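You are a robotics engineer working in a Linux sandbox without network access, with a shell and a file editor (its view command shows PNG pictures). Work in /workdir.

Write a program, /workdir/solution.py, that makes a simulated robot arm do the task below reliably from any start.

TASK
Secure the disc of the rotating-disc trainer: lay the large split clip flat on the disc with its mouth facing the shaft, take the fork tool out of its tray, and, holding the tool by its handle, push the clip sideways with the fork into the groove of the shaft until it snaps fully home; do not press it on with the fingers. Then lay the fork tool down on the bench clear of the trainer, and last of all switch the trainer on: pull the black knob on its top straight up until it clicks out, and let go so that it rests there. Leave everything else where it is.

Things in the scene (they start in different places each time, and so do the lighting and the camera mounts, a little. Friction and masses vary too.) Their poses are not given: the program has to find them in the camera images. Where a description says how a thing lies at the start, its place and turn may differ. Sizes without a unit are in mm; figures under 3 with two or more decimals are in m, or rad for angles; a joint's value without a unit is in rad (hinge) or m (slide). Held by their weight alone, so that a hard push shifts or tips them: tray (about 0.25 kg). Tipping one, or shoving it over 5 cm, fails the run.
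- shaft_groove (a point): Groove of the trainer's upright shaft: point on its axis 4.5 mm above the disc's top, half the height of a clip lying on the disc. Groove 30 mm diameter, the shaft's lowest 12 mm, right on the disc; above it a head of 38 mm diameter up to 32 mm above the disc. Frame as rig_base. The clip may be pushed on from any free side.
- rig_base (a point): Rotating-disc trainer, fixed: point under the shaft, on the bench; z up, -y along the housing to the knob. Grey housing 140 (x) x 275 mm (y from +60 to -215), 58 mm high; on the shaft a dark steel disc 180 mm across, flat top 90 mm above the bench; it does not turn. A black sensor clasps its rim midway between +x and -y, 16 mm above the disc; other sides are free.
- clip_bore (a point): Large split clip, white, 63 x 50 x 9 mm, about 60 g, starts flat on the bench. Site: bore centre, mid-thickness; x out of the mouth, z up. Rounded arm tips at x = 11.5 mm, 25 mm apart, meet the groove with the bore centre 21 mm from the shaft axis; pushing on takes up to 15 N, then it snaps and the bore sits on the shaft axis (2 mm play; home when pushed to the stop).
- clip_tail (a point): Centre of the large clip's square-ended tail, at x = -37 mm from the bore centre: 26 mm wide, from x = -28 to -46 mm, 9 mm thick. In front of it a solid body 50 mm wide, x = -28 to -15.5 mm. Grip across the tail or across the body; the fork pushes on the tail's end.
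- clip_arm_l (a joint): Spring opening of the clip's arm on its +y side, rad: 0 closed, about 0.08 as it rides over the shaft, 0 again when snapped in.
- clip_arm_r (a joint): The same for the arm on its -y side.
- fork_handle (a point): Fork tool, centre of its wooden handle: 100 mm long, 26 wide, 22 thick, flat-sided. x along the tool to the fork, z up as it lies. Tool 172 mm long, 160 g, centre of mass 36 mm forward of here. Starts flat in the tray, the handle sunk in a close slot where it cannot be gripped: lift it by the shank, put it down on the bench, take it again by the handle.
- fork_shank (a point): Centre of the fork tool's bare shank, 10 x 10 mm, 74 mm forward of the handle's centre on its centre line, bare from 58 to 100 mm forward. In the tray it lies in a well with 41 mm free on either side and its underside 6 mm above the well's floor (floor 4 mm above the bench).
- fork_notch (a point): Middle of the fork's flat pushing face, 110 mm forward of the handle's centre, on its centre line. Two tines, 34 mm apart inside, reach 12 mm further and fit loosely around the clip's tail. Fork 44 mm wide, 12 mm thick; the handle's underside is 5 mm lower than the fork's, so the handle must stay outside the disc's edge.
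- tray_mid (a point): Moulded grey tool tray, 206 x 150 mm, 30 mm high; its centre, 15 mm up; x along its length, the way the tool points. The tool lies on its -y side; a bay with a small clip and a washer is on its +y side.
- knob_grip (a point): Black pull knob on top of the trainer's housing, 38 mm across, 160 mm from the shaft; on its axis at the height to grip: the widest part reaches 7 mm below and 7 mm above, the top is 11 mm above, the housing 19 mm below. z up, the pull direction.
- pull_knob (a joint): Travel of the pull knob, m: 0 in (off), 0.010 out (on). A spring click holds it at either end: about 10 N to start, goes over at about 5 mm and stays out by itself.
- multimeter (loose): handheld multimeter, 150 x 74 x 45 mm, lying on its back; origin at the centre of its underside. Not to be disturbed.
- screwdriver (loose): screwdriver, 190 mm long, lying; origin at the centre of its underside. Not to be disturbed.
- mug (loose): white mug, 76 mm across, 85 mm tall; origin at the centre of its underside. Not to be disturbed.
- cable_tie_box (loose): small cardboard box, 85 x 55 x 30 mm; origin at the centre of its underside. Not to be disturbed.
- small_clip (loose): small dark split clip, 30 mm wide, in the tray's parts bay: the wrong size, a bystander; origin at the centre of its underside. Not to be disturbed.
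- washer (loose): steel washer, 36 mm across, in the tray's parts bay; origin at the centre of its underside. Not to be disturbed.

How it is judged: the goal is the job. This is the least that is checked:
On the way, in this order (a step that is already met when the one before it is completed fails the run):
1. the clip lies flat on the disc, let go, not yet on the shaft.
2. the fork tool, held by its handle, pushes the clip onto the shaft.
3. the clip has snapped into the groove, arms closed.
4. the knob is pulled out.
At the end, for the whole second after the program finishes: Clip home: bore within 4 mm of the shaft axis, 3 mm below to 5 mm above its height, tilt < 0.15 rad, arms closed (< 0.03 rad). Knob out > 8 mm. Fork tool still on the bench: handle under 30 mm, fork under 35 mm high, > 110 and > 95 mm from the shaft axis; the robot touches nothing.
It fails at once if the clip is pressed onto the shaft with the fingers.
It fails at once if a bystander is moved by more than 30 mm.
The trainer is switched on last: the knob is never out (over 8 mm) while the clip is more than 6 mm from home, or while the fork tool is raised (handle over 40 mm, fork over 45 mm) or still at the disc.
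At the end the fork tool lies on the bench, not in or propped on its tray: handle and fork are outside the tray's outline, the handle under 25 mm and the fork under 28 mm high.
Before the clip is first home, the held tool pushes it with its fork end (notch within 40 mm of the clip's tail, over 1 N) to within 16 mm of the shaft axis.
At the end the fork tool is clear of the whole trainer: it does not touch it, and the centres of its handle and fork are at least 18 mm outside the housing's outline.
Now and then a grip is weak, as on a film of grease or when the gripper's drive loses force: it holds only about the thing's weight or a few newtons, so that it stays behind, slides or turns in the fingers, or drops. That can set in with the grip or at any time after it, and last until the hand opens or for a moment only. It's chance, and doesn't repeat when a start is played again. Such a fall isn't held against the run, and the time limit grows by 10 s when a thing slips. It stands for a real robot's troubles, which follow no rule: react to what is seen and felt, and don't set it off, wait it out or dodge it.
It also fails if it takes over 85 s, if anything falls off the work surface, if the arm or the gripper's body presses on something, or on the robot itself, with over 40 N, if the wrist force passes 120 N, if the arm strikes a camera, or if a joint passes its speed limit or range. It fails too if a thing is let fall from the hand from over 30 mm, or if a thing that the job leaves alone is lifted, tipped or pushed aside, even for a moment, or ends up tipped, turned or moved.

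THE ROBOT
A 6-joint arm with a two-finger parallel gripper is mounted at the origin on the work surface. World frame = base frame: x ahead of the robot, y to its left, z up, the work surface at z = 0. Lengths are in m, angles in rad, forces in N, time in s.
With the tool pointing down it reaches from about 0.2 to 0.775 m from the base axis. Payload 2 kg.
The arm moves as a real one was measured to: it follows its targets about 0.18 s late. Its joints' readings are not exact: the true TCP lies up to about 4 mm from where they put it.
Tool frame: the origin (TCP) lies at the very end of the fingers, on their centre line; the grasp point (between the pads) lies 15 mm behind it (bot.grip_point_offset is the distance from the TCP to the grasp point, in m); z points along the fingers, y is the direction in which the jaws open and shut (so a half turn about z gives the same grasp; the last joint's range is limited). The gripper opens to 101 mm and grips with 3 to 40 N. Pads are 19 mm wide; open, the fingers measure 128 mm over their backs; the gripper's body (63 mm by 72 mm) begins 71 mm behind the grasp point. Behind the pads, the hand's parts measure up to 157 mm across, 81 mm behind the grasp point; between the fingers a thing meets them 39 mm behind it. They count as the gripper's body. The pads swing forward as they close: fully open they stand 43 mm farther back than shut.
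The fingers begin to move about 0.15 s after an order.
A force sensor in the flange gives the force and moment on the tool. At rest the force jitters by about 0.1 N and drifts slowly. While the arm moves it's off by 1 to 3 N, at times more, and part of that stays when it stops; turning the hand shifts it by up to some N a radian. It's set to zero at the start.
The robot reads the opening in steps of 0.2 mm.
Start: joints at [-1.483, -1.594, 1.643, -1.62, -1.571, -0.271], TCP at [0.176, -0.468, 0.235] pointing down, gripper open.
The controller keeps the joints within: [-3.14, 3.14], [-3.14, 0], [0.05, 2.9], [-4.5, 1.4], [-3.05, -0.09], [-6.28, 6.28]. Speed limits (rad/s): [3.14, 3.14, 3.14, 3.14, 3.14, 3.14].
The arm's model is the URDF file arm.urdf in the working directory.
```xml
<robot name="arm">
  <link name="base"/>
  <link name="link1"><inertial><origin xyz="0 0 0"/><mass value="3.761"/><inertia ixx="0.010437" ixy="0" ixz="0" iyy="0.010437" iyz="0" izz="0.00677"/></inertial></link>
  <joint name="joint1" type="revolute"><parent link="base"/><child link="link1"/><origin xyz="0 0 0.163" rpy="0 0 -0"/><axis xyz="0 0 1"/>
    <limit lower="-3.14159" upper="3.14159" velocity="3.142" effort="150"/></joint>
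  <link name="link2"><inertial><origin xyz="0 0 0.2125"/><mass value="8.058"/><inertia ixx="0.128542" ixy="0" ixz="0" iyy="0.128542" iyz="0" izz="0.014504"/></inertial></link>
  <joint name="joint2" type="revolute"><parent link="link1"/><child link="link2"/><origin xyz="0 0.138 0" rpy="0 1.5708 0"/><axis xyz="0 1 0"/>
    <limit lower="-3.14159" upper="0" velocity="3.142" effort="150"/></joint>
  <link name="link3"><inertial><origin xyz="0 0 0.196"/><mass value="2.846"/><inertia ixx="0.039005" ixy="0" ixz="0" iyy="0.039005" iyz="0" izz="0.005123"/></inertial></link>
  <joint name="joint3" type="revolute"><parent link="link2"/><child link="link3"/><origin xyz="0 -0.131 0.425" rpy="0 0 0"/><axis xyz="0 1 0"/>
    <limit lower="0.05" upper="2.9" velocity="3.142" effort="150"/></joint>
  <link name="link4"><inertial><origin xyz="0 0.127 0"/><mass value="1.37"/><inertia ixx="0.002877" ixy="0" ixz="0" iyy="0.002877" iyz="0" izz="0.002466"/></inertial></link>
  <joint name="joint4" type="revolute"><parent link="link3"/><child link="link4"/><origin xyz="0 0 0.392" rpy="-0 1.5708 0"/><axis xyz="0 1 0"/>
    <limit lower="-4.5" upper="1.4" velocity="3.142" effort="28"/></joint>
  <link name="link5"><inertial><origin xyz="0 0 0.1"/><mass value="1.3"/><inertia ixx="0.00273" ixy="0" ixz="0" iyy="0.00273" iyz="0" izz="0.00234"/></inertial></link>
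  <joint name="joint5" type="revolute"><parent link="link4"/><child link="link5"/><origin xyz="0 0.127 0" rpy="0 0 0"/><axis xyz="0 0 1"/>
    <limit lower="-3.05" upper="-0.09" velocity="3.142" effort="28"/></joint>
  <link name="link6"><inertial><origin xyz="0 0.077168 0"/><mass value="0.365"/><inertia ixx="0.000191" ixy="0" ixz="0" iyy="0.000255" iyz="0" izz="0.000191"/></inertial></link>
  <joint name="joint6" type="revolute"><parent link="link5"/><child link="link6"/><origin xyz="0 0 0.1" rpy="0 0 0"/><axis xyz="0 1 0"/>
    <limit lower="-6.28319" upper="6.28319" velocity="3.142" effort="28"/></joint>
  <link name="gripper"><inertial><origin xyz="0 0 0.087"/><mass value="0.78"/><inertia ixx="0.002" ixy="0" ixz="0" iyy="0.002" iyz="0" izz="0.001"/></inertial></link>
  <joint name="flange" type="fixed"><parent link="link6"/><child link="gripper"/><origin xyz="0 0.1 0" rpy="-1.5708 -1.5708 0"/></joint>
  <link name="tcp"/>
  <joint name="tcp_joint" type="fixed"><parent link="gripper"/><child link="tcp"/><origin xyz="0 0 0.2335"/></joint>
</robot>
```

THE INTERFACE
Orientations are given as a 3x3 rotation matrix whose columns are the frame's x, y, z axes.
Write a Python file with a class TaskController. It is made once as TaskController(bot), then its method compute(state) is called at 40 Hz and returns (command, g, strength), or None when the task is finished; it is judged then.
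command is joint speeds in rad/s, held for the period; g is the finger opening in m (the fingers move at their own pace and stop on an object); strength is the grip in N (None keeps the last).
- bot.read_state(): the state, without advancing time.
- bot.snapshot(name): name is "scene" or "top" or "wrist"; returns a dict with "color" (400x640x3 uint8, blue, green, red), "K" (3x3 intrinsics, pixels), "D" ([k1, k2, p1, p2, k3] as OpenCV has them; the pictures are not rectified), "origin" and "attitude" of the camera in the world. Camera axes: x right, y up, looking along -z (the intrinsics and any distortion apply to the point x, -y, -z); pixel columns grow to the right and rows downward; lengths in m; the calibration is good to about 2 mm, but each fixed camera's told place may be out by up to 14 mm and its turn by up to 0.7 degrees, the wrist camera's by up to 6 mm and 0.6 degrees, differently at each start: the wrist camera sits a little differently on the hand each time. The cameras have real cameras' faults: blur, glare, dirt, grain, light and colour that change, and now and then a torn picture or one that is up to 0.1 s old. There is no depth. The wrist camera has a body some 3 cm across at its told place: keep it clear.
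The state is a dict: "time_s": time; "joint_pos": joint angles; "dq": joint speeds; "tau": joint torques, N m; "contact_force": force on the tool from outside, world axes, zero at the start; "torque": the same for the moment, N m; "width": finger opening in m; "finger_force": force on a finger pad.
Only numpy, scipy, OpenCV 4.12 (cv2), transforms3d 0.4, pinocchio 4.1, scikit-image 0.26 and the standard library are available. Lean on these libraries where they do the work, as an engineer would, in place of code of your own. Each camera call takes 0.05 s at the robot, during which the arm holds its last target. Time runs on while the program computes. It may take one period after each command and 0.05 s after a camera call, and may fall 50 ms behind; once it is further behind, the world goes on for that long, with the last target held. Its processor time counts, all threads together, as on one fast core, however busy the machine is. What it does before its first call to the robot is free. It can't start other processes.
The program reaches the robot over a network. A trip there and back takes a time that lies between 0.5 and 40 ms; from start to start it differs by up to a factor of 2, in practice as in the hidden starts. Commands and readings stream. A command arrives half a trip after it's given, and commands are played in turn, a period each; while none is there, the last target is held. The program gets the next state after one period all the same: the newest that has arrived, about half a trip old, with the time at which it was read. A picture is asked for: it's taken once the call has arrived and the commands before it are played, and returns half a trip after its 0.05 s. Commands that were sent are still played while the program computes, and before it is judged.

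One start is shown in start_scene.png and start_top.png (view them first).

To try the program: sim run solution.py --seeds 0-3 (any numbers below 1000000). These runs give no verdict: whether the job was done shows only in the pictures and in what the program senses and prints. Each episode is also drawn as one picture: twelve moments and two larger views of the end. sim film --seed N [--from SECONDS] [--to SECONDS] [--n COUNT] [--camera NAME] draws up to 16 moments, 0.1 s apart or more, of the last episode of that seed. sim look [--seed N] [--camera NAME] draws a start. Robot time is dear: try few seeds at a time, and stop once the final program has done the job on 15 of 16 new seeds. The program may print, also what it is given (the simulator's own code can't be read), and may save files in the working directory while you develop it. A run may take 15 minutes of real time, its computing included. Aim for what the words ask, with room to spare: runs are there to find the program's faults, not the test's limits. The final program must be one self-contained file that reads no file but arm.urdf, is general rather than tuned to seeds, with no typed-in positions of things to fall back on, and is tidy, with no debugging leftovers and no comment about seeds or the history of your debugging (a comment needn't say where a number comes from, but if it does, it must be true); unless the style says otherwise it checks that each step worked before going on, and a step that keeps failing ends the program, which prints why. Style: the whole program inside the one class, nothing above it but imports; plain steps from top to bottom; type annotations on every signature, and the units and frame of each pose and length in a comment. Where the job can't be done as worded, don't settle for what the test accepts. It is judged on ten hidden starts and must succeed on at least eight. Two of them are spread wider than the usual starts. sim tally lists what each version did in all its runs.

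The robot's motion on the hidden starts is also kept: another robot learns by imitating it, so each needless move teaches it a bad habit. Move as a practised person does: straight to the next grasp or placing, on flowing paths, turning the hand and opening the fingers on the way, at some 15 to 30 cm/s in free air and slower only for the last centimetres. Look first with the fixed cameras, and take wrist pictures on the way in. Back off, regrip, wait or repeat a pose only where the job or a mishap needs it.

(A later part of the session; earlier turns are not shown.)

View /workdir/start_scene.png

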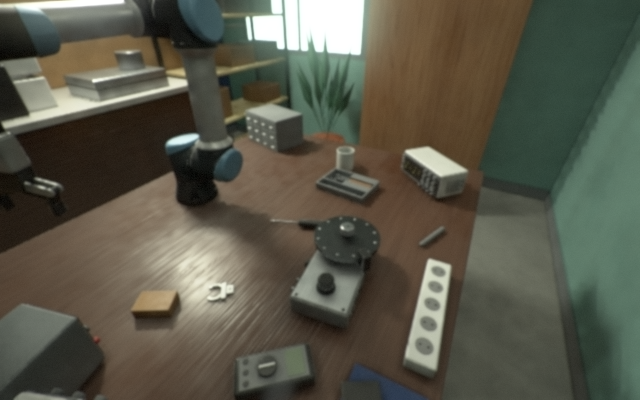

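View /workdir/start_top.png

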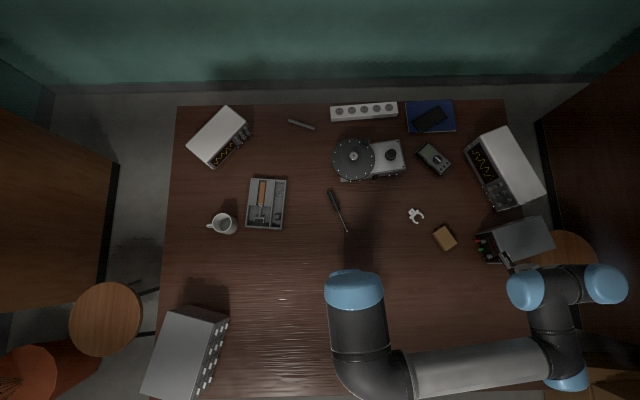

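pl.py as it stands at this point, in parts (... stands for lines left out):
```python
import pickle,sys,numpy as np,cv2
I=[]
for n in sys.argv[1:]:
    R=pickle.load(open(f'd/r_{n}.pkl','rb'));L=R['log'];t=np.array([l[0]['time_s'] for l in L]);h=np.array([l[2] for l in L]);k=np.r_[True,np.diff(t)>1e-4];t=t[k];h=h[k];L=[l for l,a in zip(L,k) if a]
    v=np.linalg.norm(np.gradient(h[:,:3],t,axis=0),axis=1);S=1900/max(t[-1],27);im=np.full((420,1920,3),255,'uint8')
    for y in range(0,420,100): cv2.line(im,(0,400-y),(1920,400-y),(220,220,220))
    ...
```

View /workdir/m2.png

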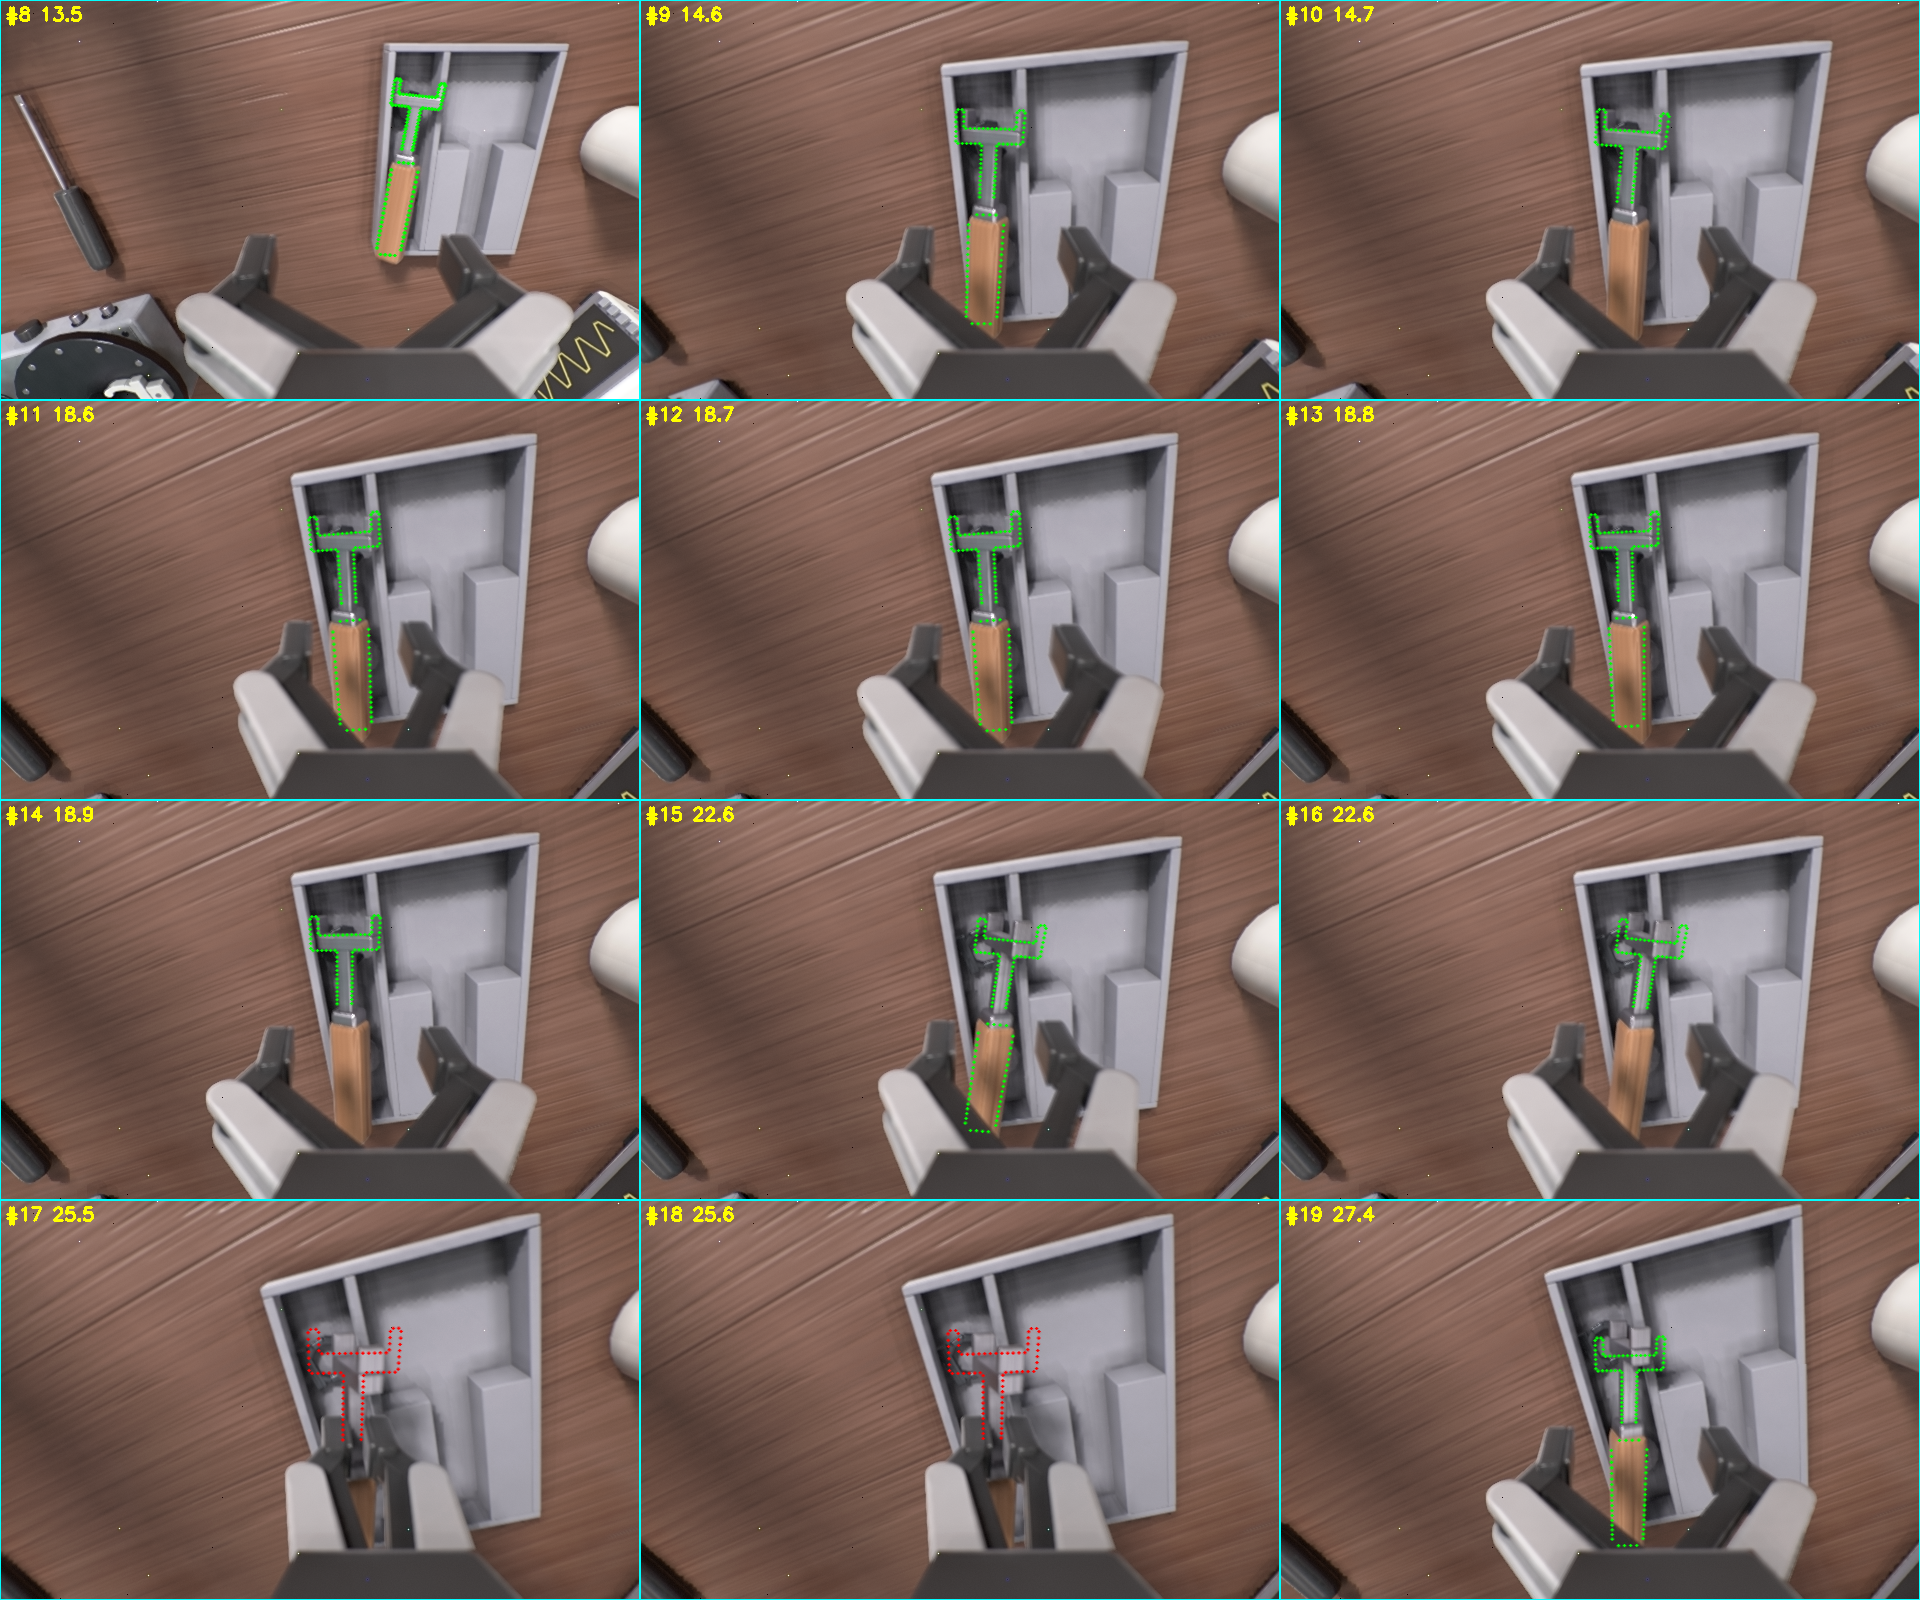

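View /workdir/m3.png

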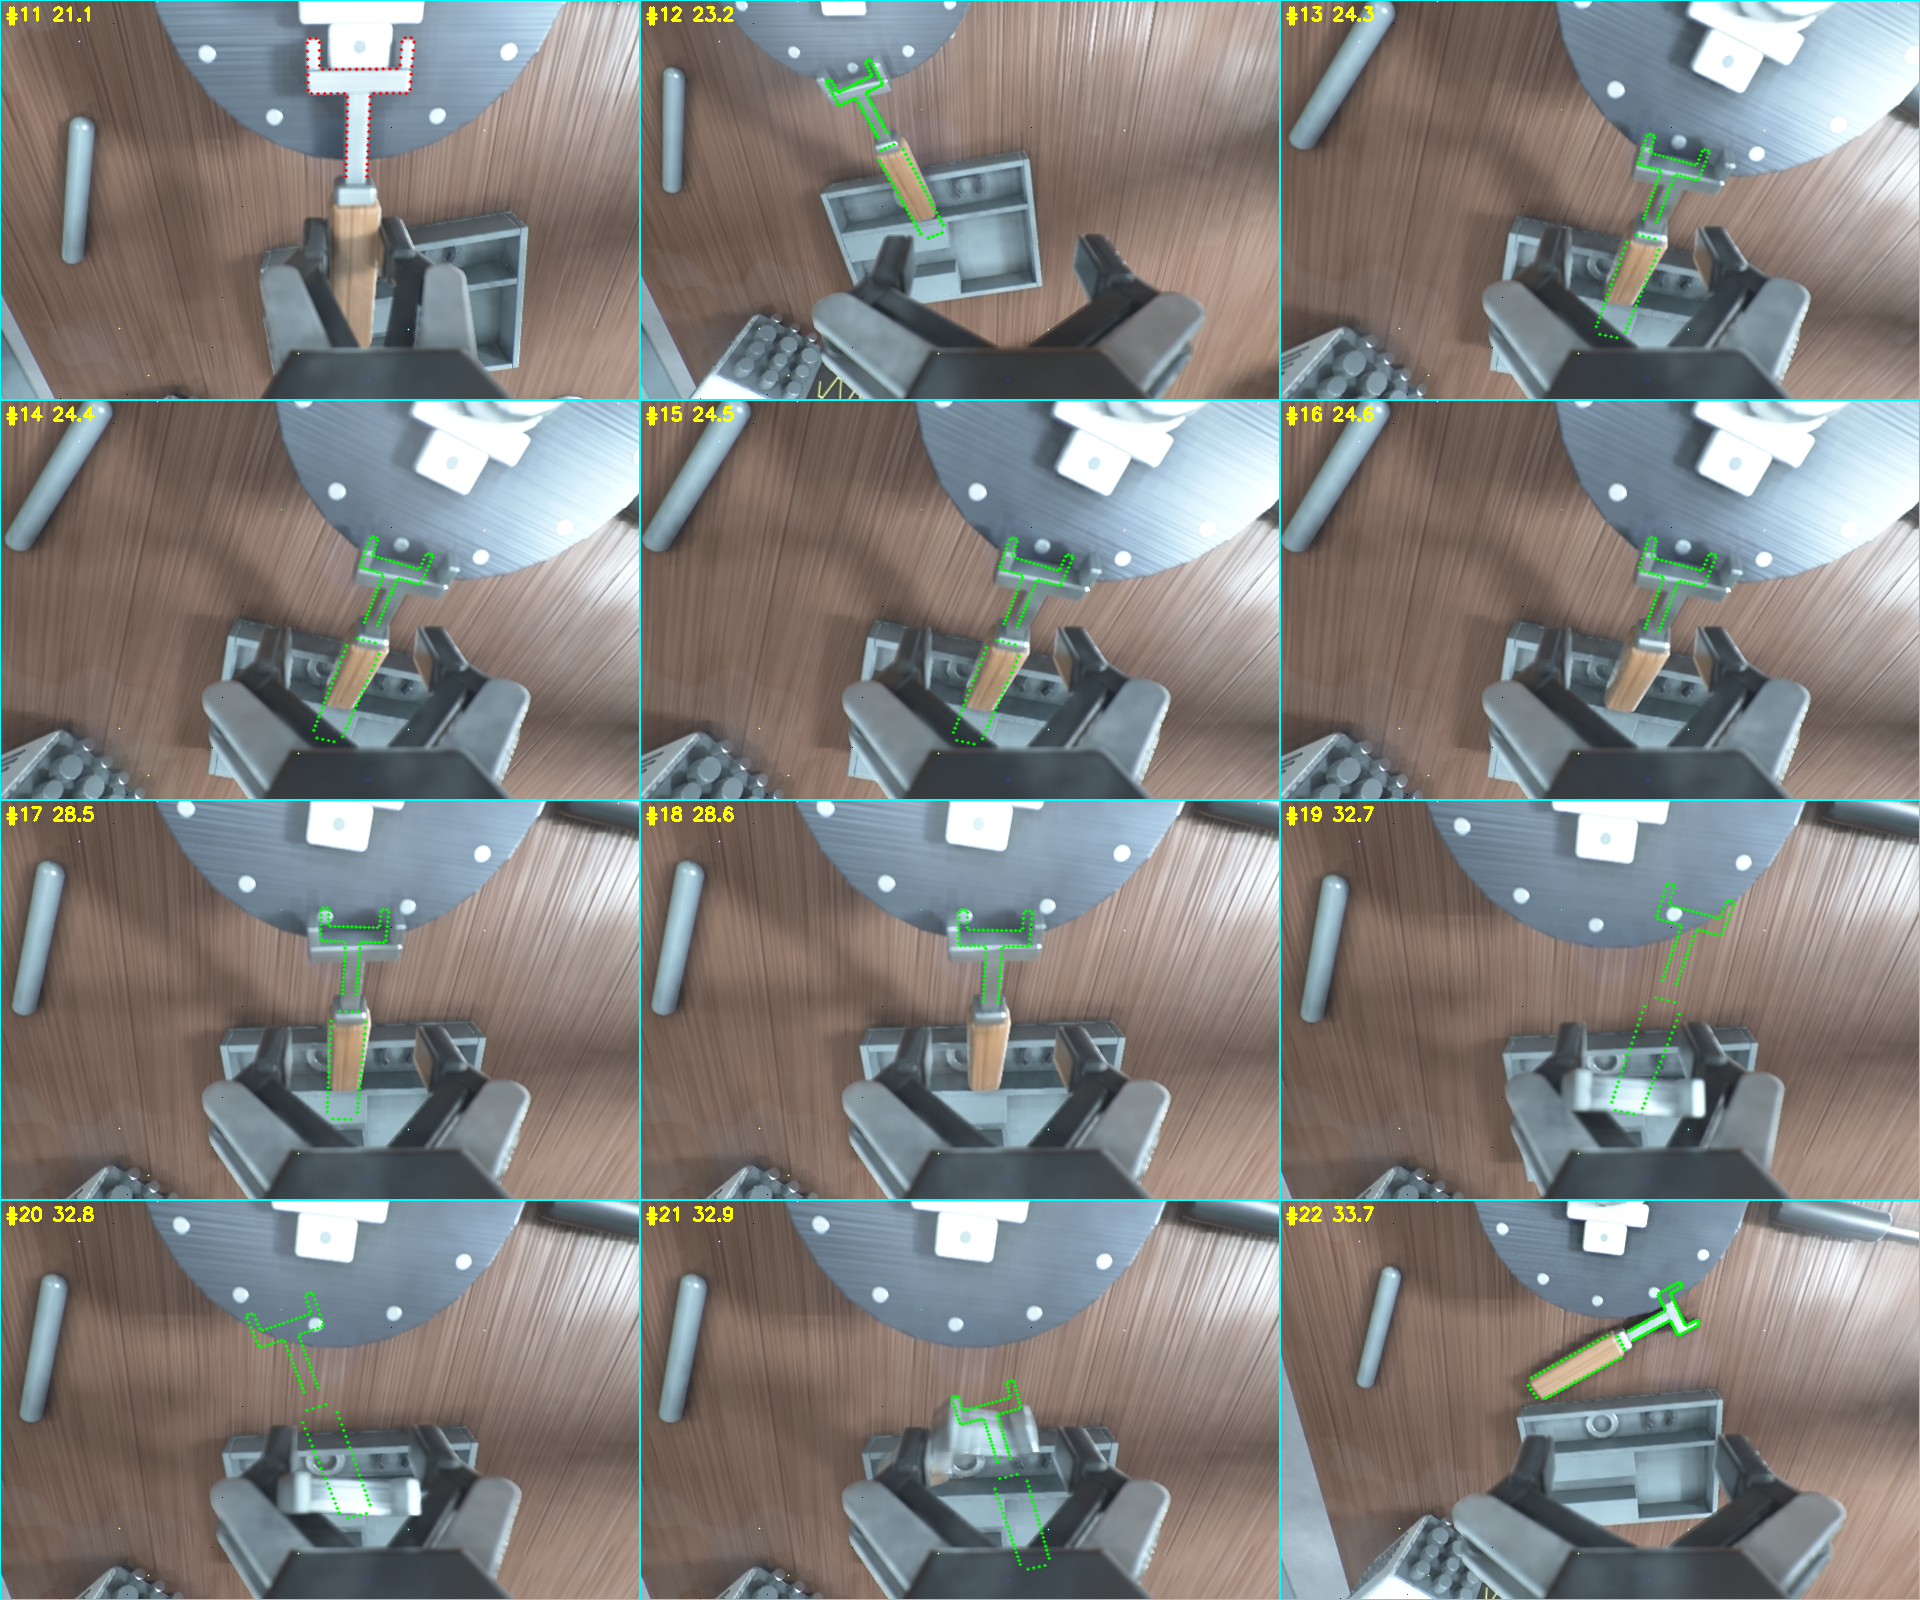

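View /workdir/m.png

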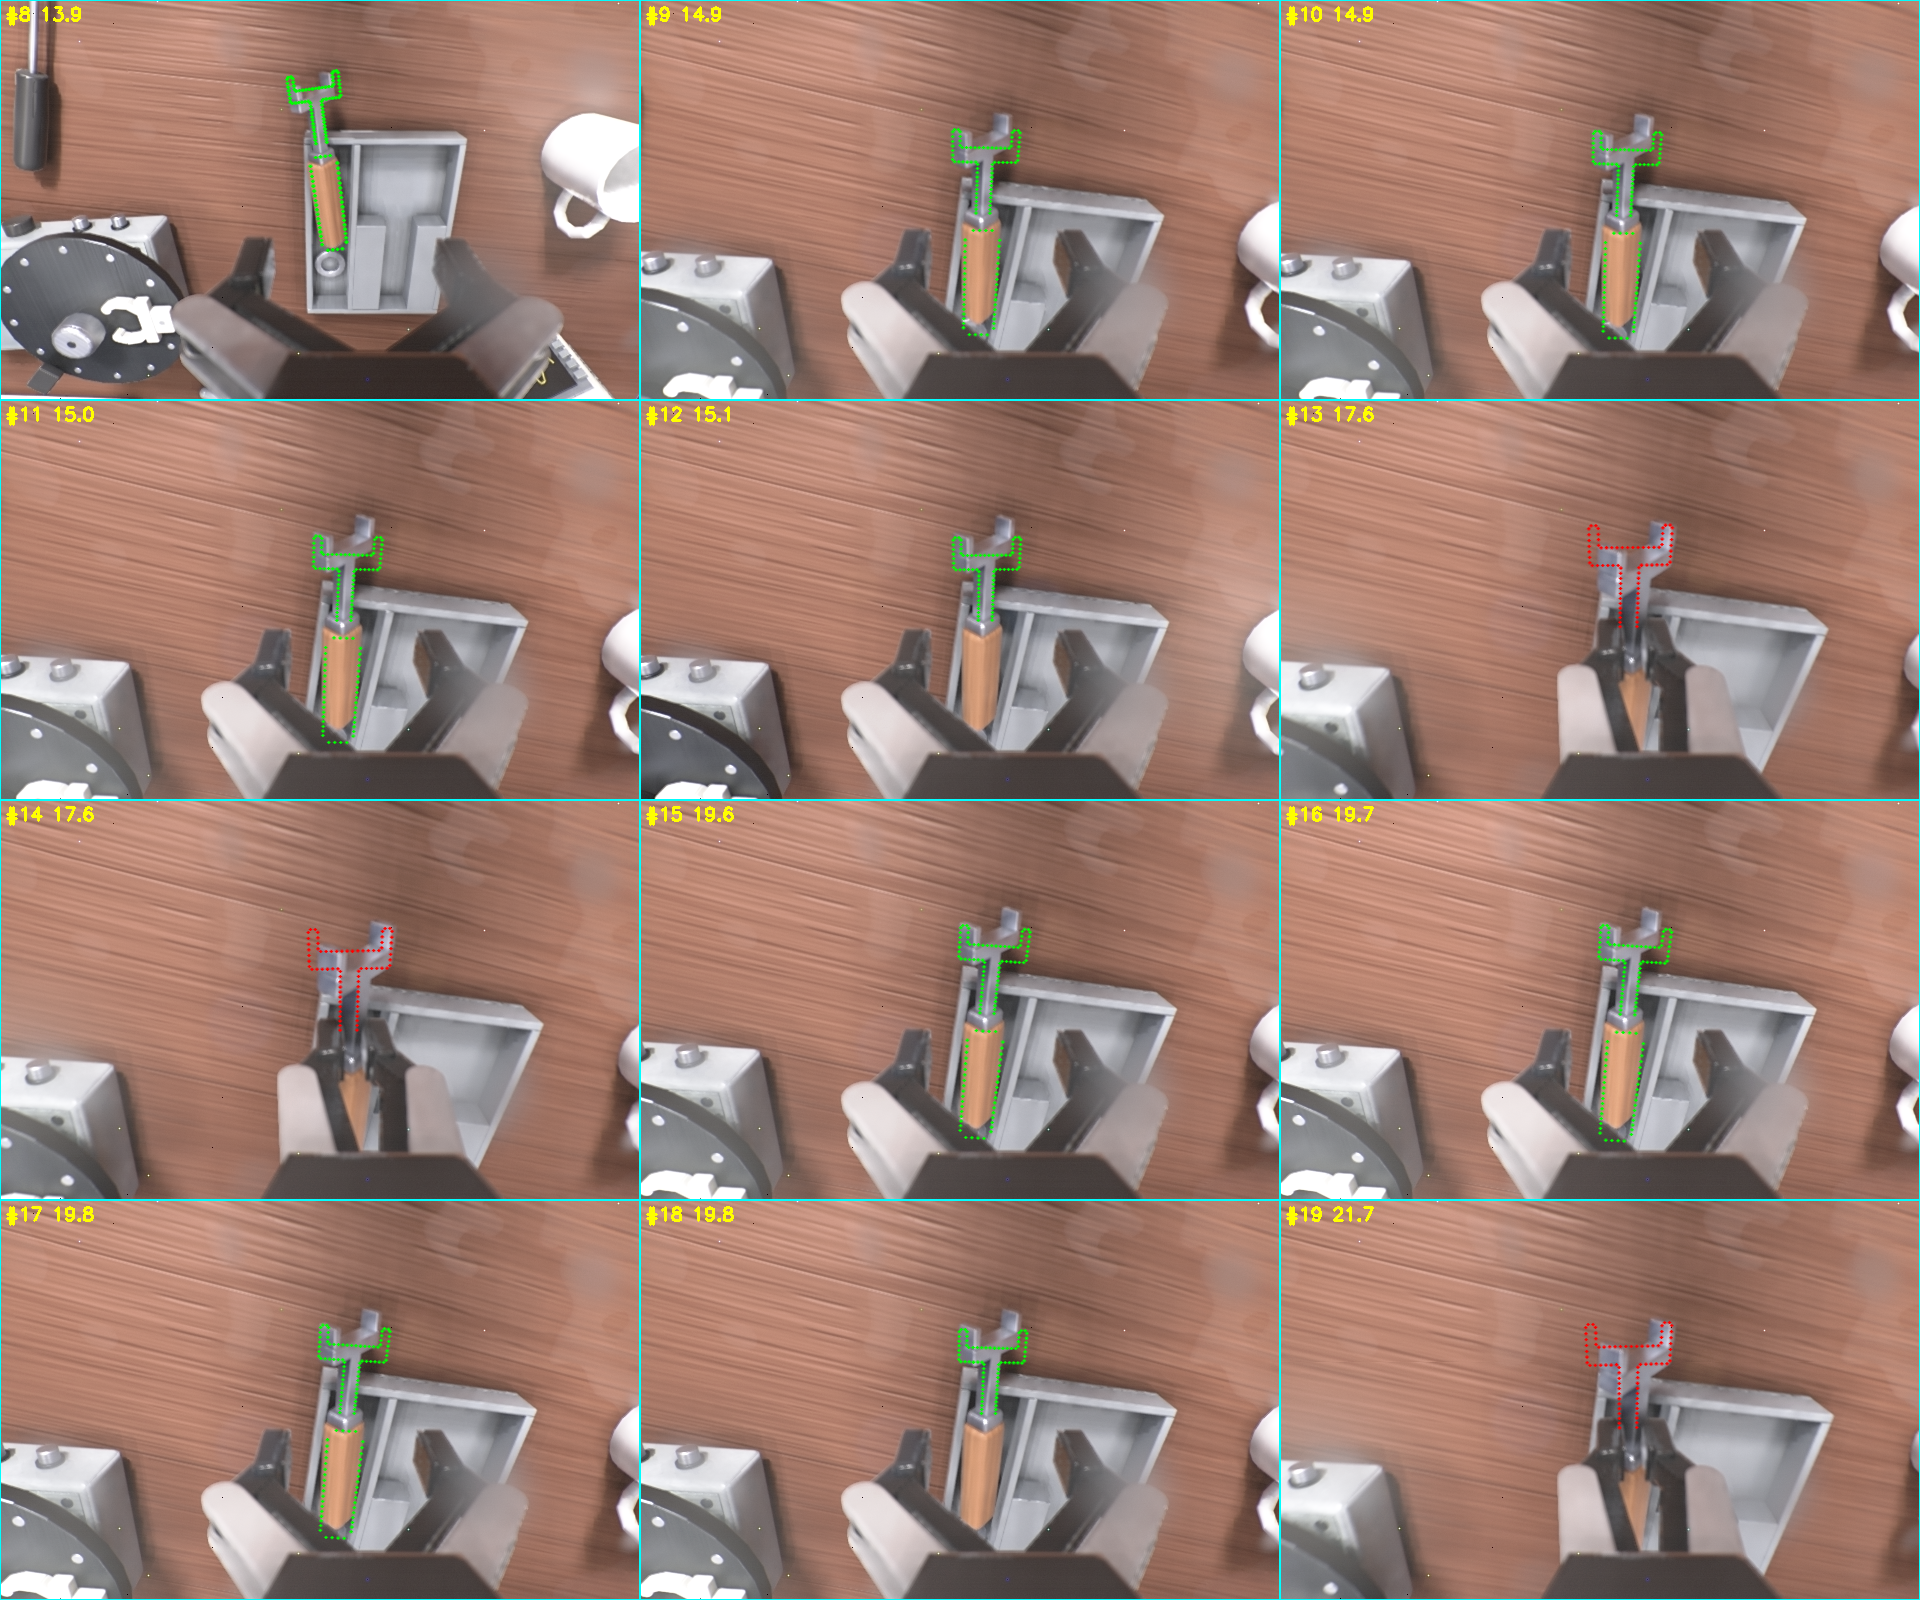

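```bash
cd /workdir; python - <<'E'
from ed import sub
s=open('solution.py').read()
a=s.index("    def bring_tool_to_bench"); b=s.index("    def pull_knob")
sub((s[a:b],'''    def bring_tool_to_bench(self) -> Steps:
        """Gets the tool to lie flat on the bench, clear of its tray and the trainer."""
        if not (self.holding and self.state["width"] > 0.012):  # it is not held by its handle
            yield from self.free_hand()
            if self.lost_at is not None:
                self.tool = yield from self.search_around("tool", self.tool_edges, (self.PROPPED,), self.tool_height)
            if self.tool_lies_clear():
                return
            self.tool[2] = self.tool_height(self.tool)
            if self.tool[2] == self.TRAY_FLOOR:
                return (yield from self.lift_tool_from_slot())
            yield from (self.take_propped_tool() if self.tool[2] == self.PROPPED else self.take_handle())
        yield from self.follow(0.1)
        self.travel(self.hand_for(self.rest_spot) + [0, 0, 0.03, 0], self.CLEAR - 0.01)
        yield from self.follow(self.time_left() - 0.25)
        yield from self.lay_tool(self.rest_spot)

    def lift_tool_from_slot(self) -> Steps:
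        """Lifts the tool by its shank and lays it on the bench, where its handle can be gripped."""
        along, width = self.SHANK_GRIP
        self.opening = 0.064
        self.tool = yield from self.approach("tool", self.tool_edges, self.tool, along)
        if not self.tray_seen:
            self.tray, self.tray_seen = self.tool.copy(), True
        if self.tool_height(self.tool) != self.TRAY_FLOOR:
            raise self.Mishap("the tool has left its slot")
        self.opening = 0.030
        yield from self.take(self.tool, along, width, 0.0055, 40.0)
        yield from self.follow(self.stroke(self.goal + [0, 0, 0.042, 0]) + 0.05)
        if self.tool_has_slipped():
            self.held[0] = -along
            yield from self.set_down(self.tool, 0.030)
            raise self.Mishap("the shank turned in the fingers")
        self.tare()
        self.travel(self.hand_for(self.regrip_spot) + [0, 0, 0.04, 0], self.goal[2])
        if (yield from self.follow(self.time_left() - 0.2, side=2.5)):
            raise self.Mishap("the tool caught on something")
        yield from self.lay_tool(self.regrip_spot)

    def take_propped_tool(self) -> Steps:
        """After a fall: grips the shank of a tool that lies aslant on the tray or against the trainer."""
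        along, width = self.SHANK_GRIP[0] + 0.005, self.SHANK_GRIP[1]
        self.opening = 0.064
        yield from self.hover(self.ahead(self.tool, along, 0.11), self.CLEAR)
        yield from self.follow(self.time_left() + self.LAG)
        self.tool = self.sight_propped_tool(along)
        self.opening = 0.028
        yield from self.take(self.tool, along, width, 0.0, 40.0, feel=0.025)

    def take_handle(self) -> Steps:
        """Grips the handle of the tool on the bench. Fingers that are still astride the tool slide along it."""
        along, width = self.HANDLE_GRIP
        self.opening = width + 0.016
        astride = np.all(np.abs(self.relative(self.tool, self.goal) - [0.04, 0, 0, 0]) < [0.045, 0.007, 0.012, 0.15])
        if not astride:
            self.tool = yield from self.approach("tool", self.tool_edges, self.tool, along)
        yield from self.take(self.tool, along, width, 0.005, 40.0)

    def push_clip(self) -> Steps:
        """Takes the tool by its handle and pushes the clip along the line from its tail to the shaft."""
        yield from self.bring_tool_to_bench()
        if not self.clip_ready:
            yield from self.lay_clip()
        if self.clip_is_home():
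            return
        yield from self.take_handle()

        line = self.push_line()
        gap = -self.relative(line, self.clip)[0]  # m that the clip has to go
        tool_home = self.ahead(line, self.TAIL_END - self.NOTCH, 0.0025 - self.FORK_UNDERSIDE)
        tool_start = self.ahead(tool_home, -max(gap, 0.03) - 0.015)
        yield from self.hover(self.hand_for(tool_start) + [0, 0, 0.035, 0], self.CLEAR - 0.01)
        if self.tool_has_slipped() or self.grip_is_weak():
            raise self.Mishap("the handle is not held fast")
        self.clip_ready = False
        self.tare()
        if (yield from self.follow(self.stroke(self.hand_for(tool_start), 0.08), up=10.0)):
            raise self.Mishap("the fork came down on something")
        try:
            yield from self.drive_fork(line, tool_home, gap)
        finally:
            self.stroke(self.ahead(self.goal, -0.02))

    def drive_fork(self, line: np.ndarray, tool_home: np.ndarray, gap: float) -> Steps:
        """Pushes the clip over a gap (m) to the shaft, until its stop is felt with the tool at its home pose."""
        home, axis = self.hand_for(tool_home), self.frame(line)[:3, 0]
        self.stroke(self.ahead(home, -0.001), 0.035)
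        stopped, resisted = False, gap < 0.02
        while self.strokes and not stopped:
            stopped = yield from self.follow(self.PERIOD, side=28.0)
            resisted = resisted or -self.felt() @ axis > 6.0
            if not resisted and self.relative(home, self.hand())[0] > -0.015:  # the arms should be spreading by now
                resisted = True
                if self.tool_has_slipped(0.002):
                    self.halt()
                    raise self.Mishap("the handle slides in the fingers")
        if not stopped:
            yield from self.follow(0.1)
            stopped = yield from self.creep(axis, 0.008, 0.015, 4.0)
        self.tool_has_slipped()
        short = -self.relative(self.hand_for(tool_home), self.hand())[0]  # m
        self.clip = self.ahead(line, -np.clip(short, 0.0, gap))
        if not stopped or abs(short) > 0.004:
            raise self.Mishap("the fork did not feel the clip's stop where it should be")

'''),
('''        yield from self.set_down(spot, 0.046)
''','''        yield from self.set_down(spot, self.HANDLE_GRIP[1] + 0.016)
'''),
('''            raise self.Mishap("the tool does not lie where it was put")
        self.tool = tool
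''','''            raise self.Mishap("the tool does not lie where it was put")
        self.tool = tool
        if not self.tool_lies_clear():
            raise self.Mishap("the tool does not lie clear")
'''),
('''    def sight_knob_out(''','''    def sight_propped_tool(self, along: float) -> np.ndarray:
        """Pose of a level tool that shares a place on its x axis (m) with the slanting one in the picture."""
        view, pivot = self.wrist_view(), np.array([along, 0, 0.011])  # m in the tool's frame
        best, best_quality = self.tool, 0.0
        for pitch in (-0.5, -0.33, -0.17, 0.0, 0.2):
            slant, edges = pin.rpy.rpyToMatrix(0.0, pitch, 0.0), self.tool_edges.copy()
            edges[:, :3], edges[:, 3:6] = (edges[:, :3] - pivot) @ slant.T + pivot, edges[:, 3:6] @ slant.T
            lowest = max(-edges[:, 2].min() + 0.017, 0.0)  # m: the height at which one end touches the bench
            for height in lowest + np.array([0.003, 0.015, 0.028]):
                guess = np.r_[self.tool[:2], height, self.tool[3]]
                pose, score = self.search(view, edges[::2], guess, (0.035, 0.035), 0.3, 0.002)
                pose, quality = self.refine(view, edges, pose, 0.003)
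                if quality + score > best_quality:
                    best, best_quality = pose, quality + score
        return best

    def sight_knob_out('''),
('''        in_the_way = cv2.fillConvexPoly(self.clutter.copy(), around_tray, 0)
''','''        in_the_way = cv2.fillConvexPoly(self.clutter.copy(), around_tray, 0)
        cv2.fillConvexPoly(in_the_way, self.box_cells(self.tray, self.PARTS_BAY), 0.03)
'''),
('''    KNOB = (0.0''','''    PARTS_BAY = (-0.055, 0.140, 0.055, 0.100)  # m: the same; a tool that fell here would hit the loose parts
    KNOB = (0.0'''),
)
E
python t4.py >/dev/null; cp m.png m2.png; cat > t7.py <<'E'
from u import *; from solution import TaskController as T; import time
v=T(None);I=[]
for n,i,g in (('3142',9,[.4739,.3253,.015,2.82]),('7386',13,[.607,.236,.015,-1.18]),('7386',17,[.607,.236,.015,-1.3]),('8531',9,[.4975,.2632,.015,-2.91]),('4168',9,None),('1043',9,None)):
    R=pickle.load(open(f'd/r_{n}.pkl','rb'));f=[f for f in R['fits'] if f[0]==i][0];view=v.make_view(R['shots'][i]);view['camera']=f[3];view['hidden']=f[4]
    v.wrist_view=lambda:view;v.tool=np.array(g if g else f[6]);rec=[]
    def rf(*a): 
        r=T.refine(v,*a);rec.append((r,a[1]));return r
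    v.refine=rf;t=time.process_time();p=v.sight_propped_tool(.076);print(n,p.round(4),time.process_time()-t,[round(r[0][1],2) for r in rec])
    e=[r[1] for r in rec if r[0][0] is p][0];im=R['shots'][i]['color'].copy();draw(v,view,im,e,p);I.append(im)
cv2.imwrite('m.png',tile(I,3))
E
python t7.py
```

View /workdir/m.png

View /workdir/m2.png

```text
3142 [ 4.7560e-01  3.2470e-01 -1.6000e-03  2.8148e+00] 0.2639741629999999 [0.62, 0.58, 0.46, 0.51, 0.66, 0.67, 0.59, 0.51, 0.67, 0.74, 0.68, 0.64, 0.56, 0.57, 0.66]
7386 [ 0.6075  0.2294  0.0715 -1.3833] 0.46703701899999994 [0.78, 0.85, 0.64, 0.46, 0.51, 0.43, 0.42, 0.48, 0.54, 0.41, 0.43, 0.5, 0.44, 0.47, 0.42]
7386 [ 0.6017  0.2317  0.0614 -1.4573] 0.502009149 [0.66, 0.62, 0.6, 0.52, 0.47, 0.57, 0.44, 0.45, 0.46, 0.43, 0.48, 0.47, 0.48, 0.42, 0.53]
8531 [ 0.4903  0.2588  0.0554 -2.9074] 0.2993580699999998 [0.33, 0.34, 0.41, 0.4, 0.58, 0.54, 0.47, 0.46, 0.46, 0.46, 0.48, 0.55, 0.48, 0.53, 0.5]
4168 [ 0.5211  0.2685  0.0309 -2.7683] 0.2920646429999998 [0.57, 0.62, 0.65, 0.61, 0.66, 0.65, 0.79, 0.78, 0.69, 1.0, 0.99, 1.0, 0.72, 0.83, 0.82]
1043 [ 0.446   0.3568  0.0282 -3.0765] 0.3411411850000001 [0.59, 0.62, 0.47, 0.63, 0.73, 0.72, 0.8, 0.84, 0.75, 0.84, 0.89, 0.95, 0.76, 0.75, 0.71]
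```

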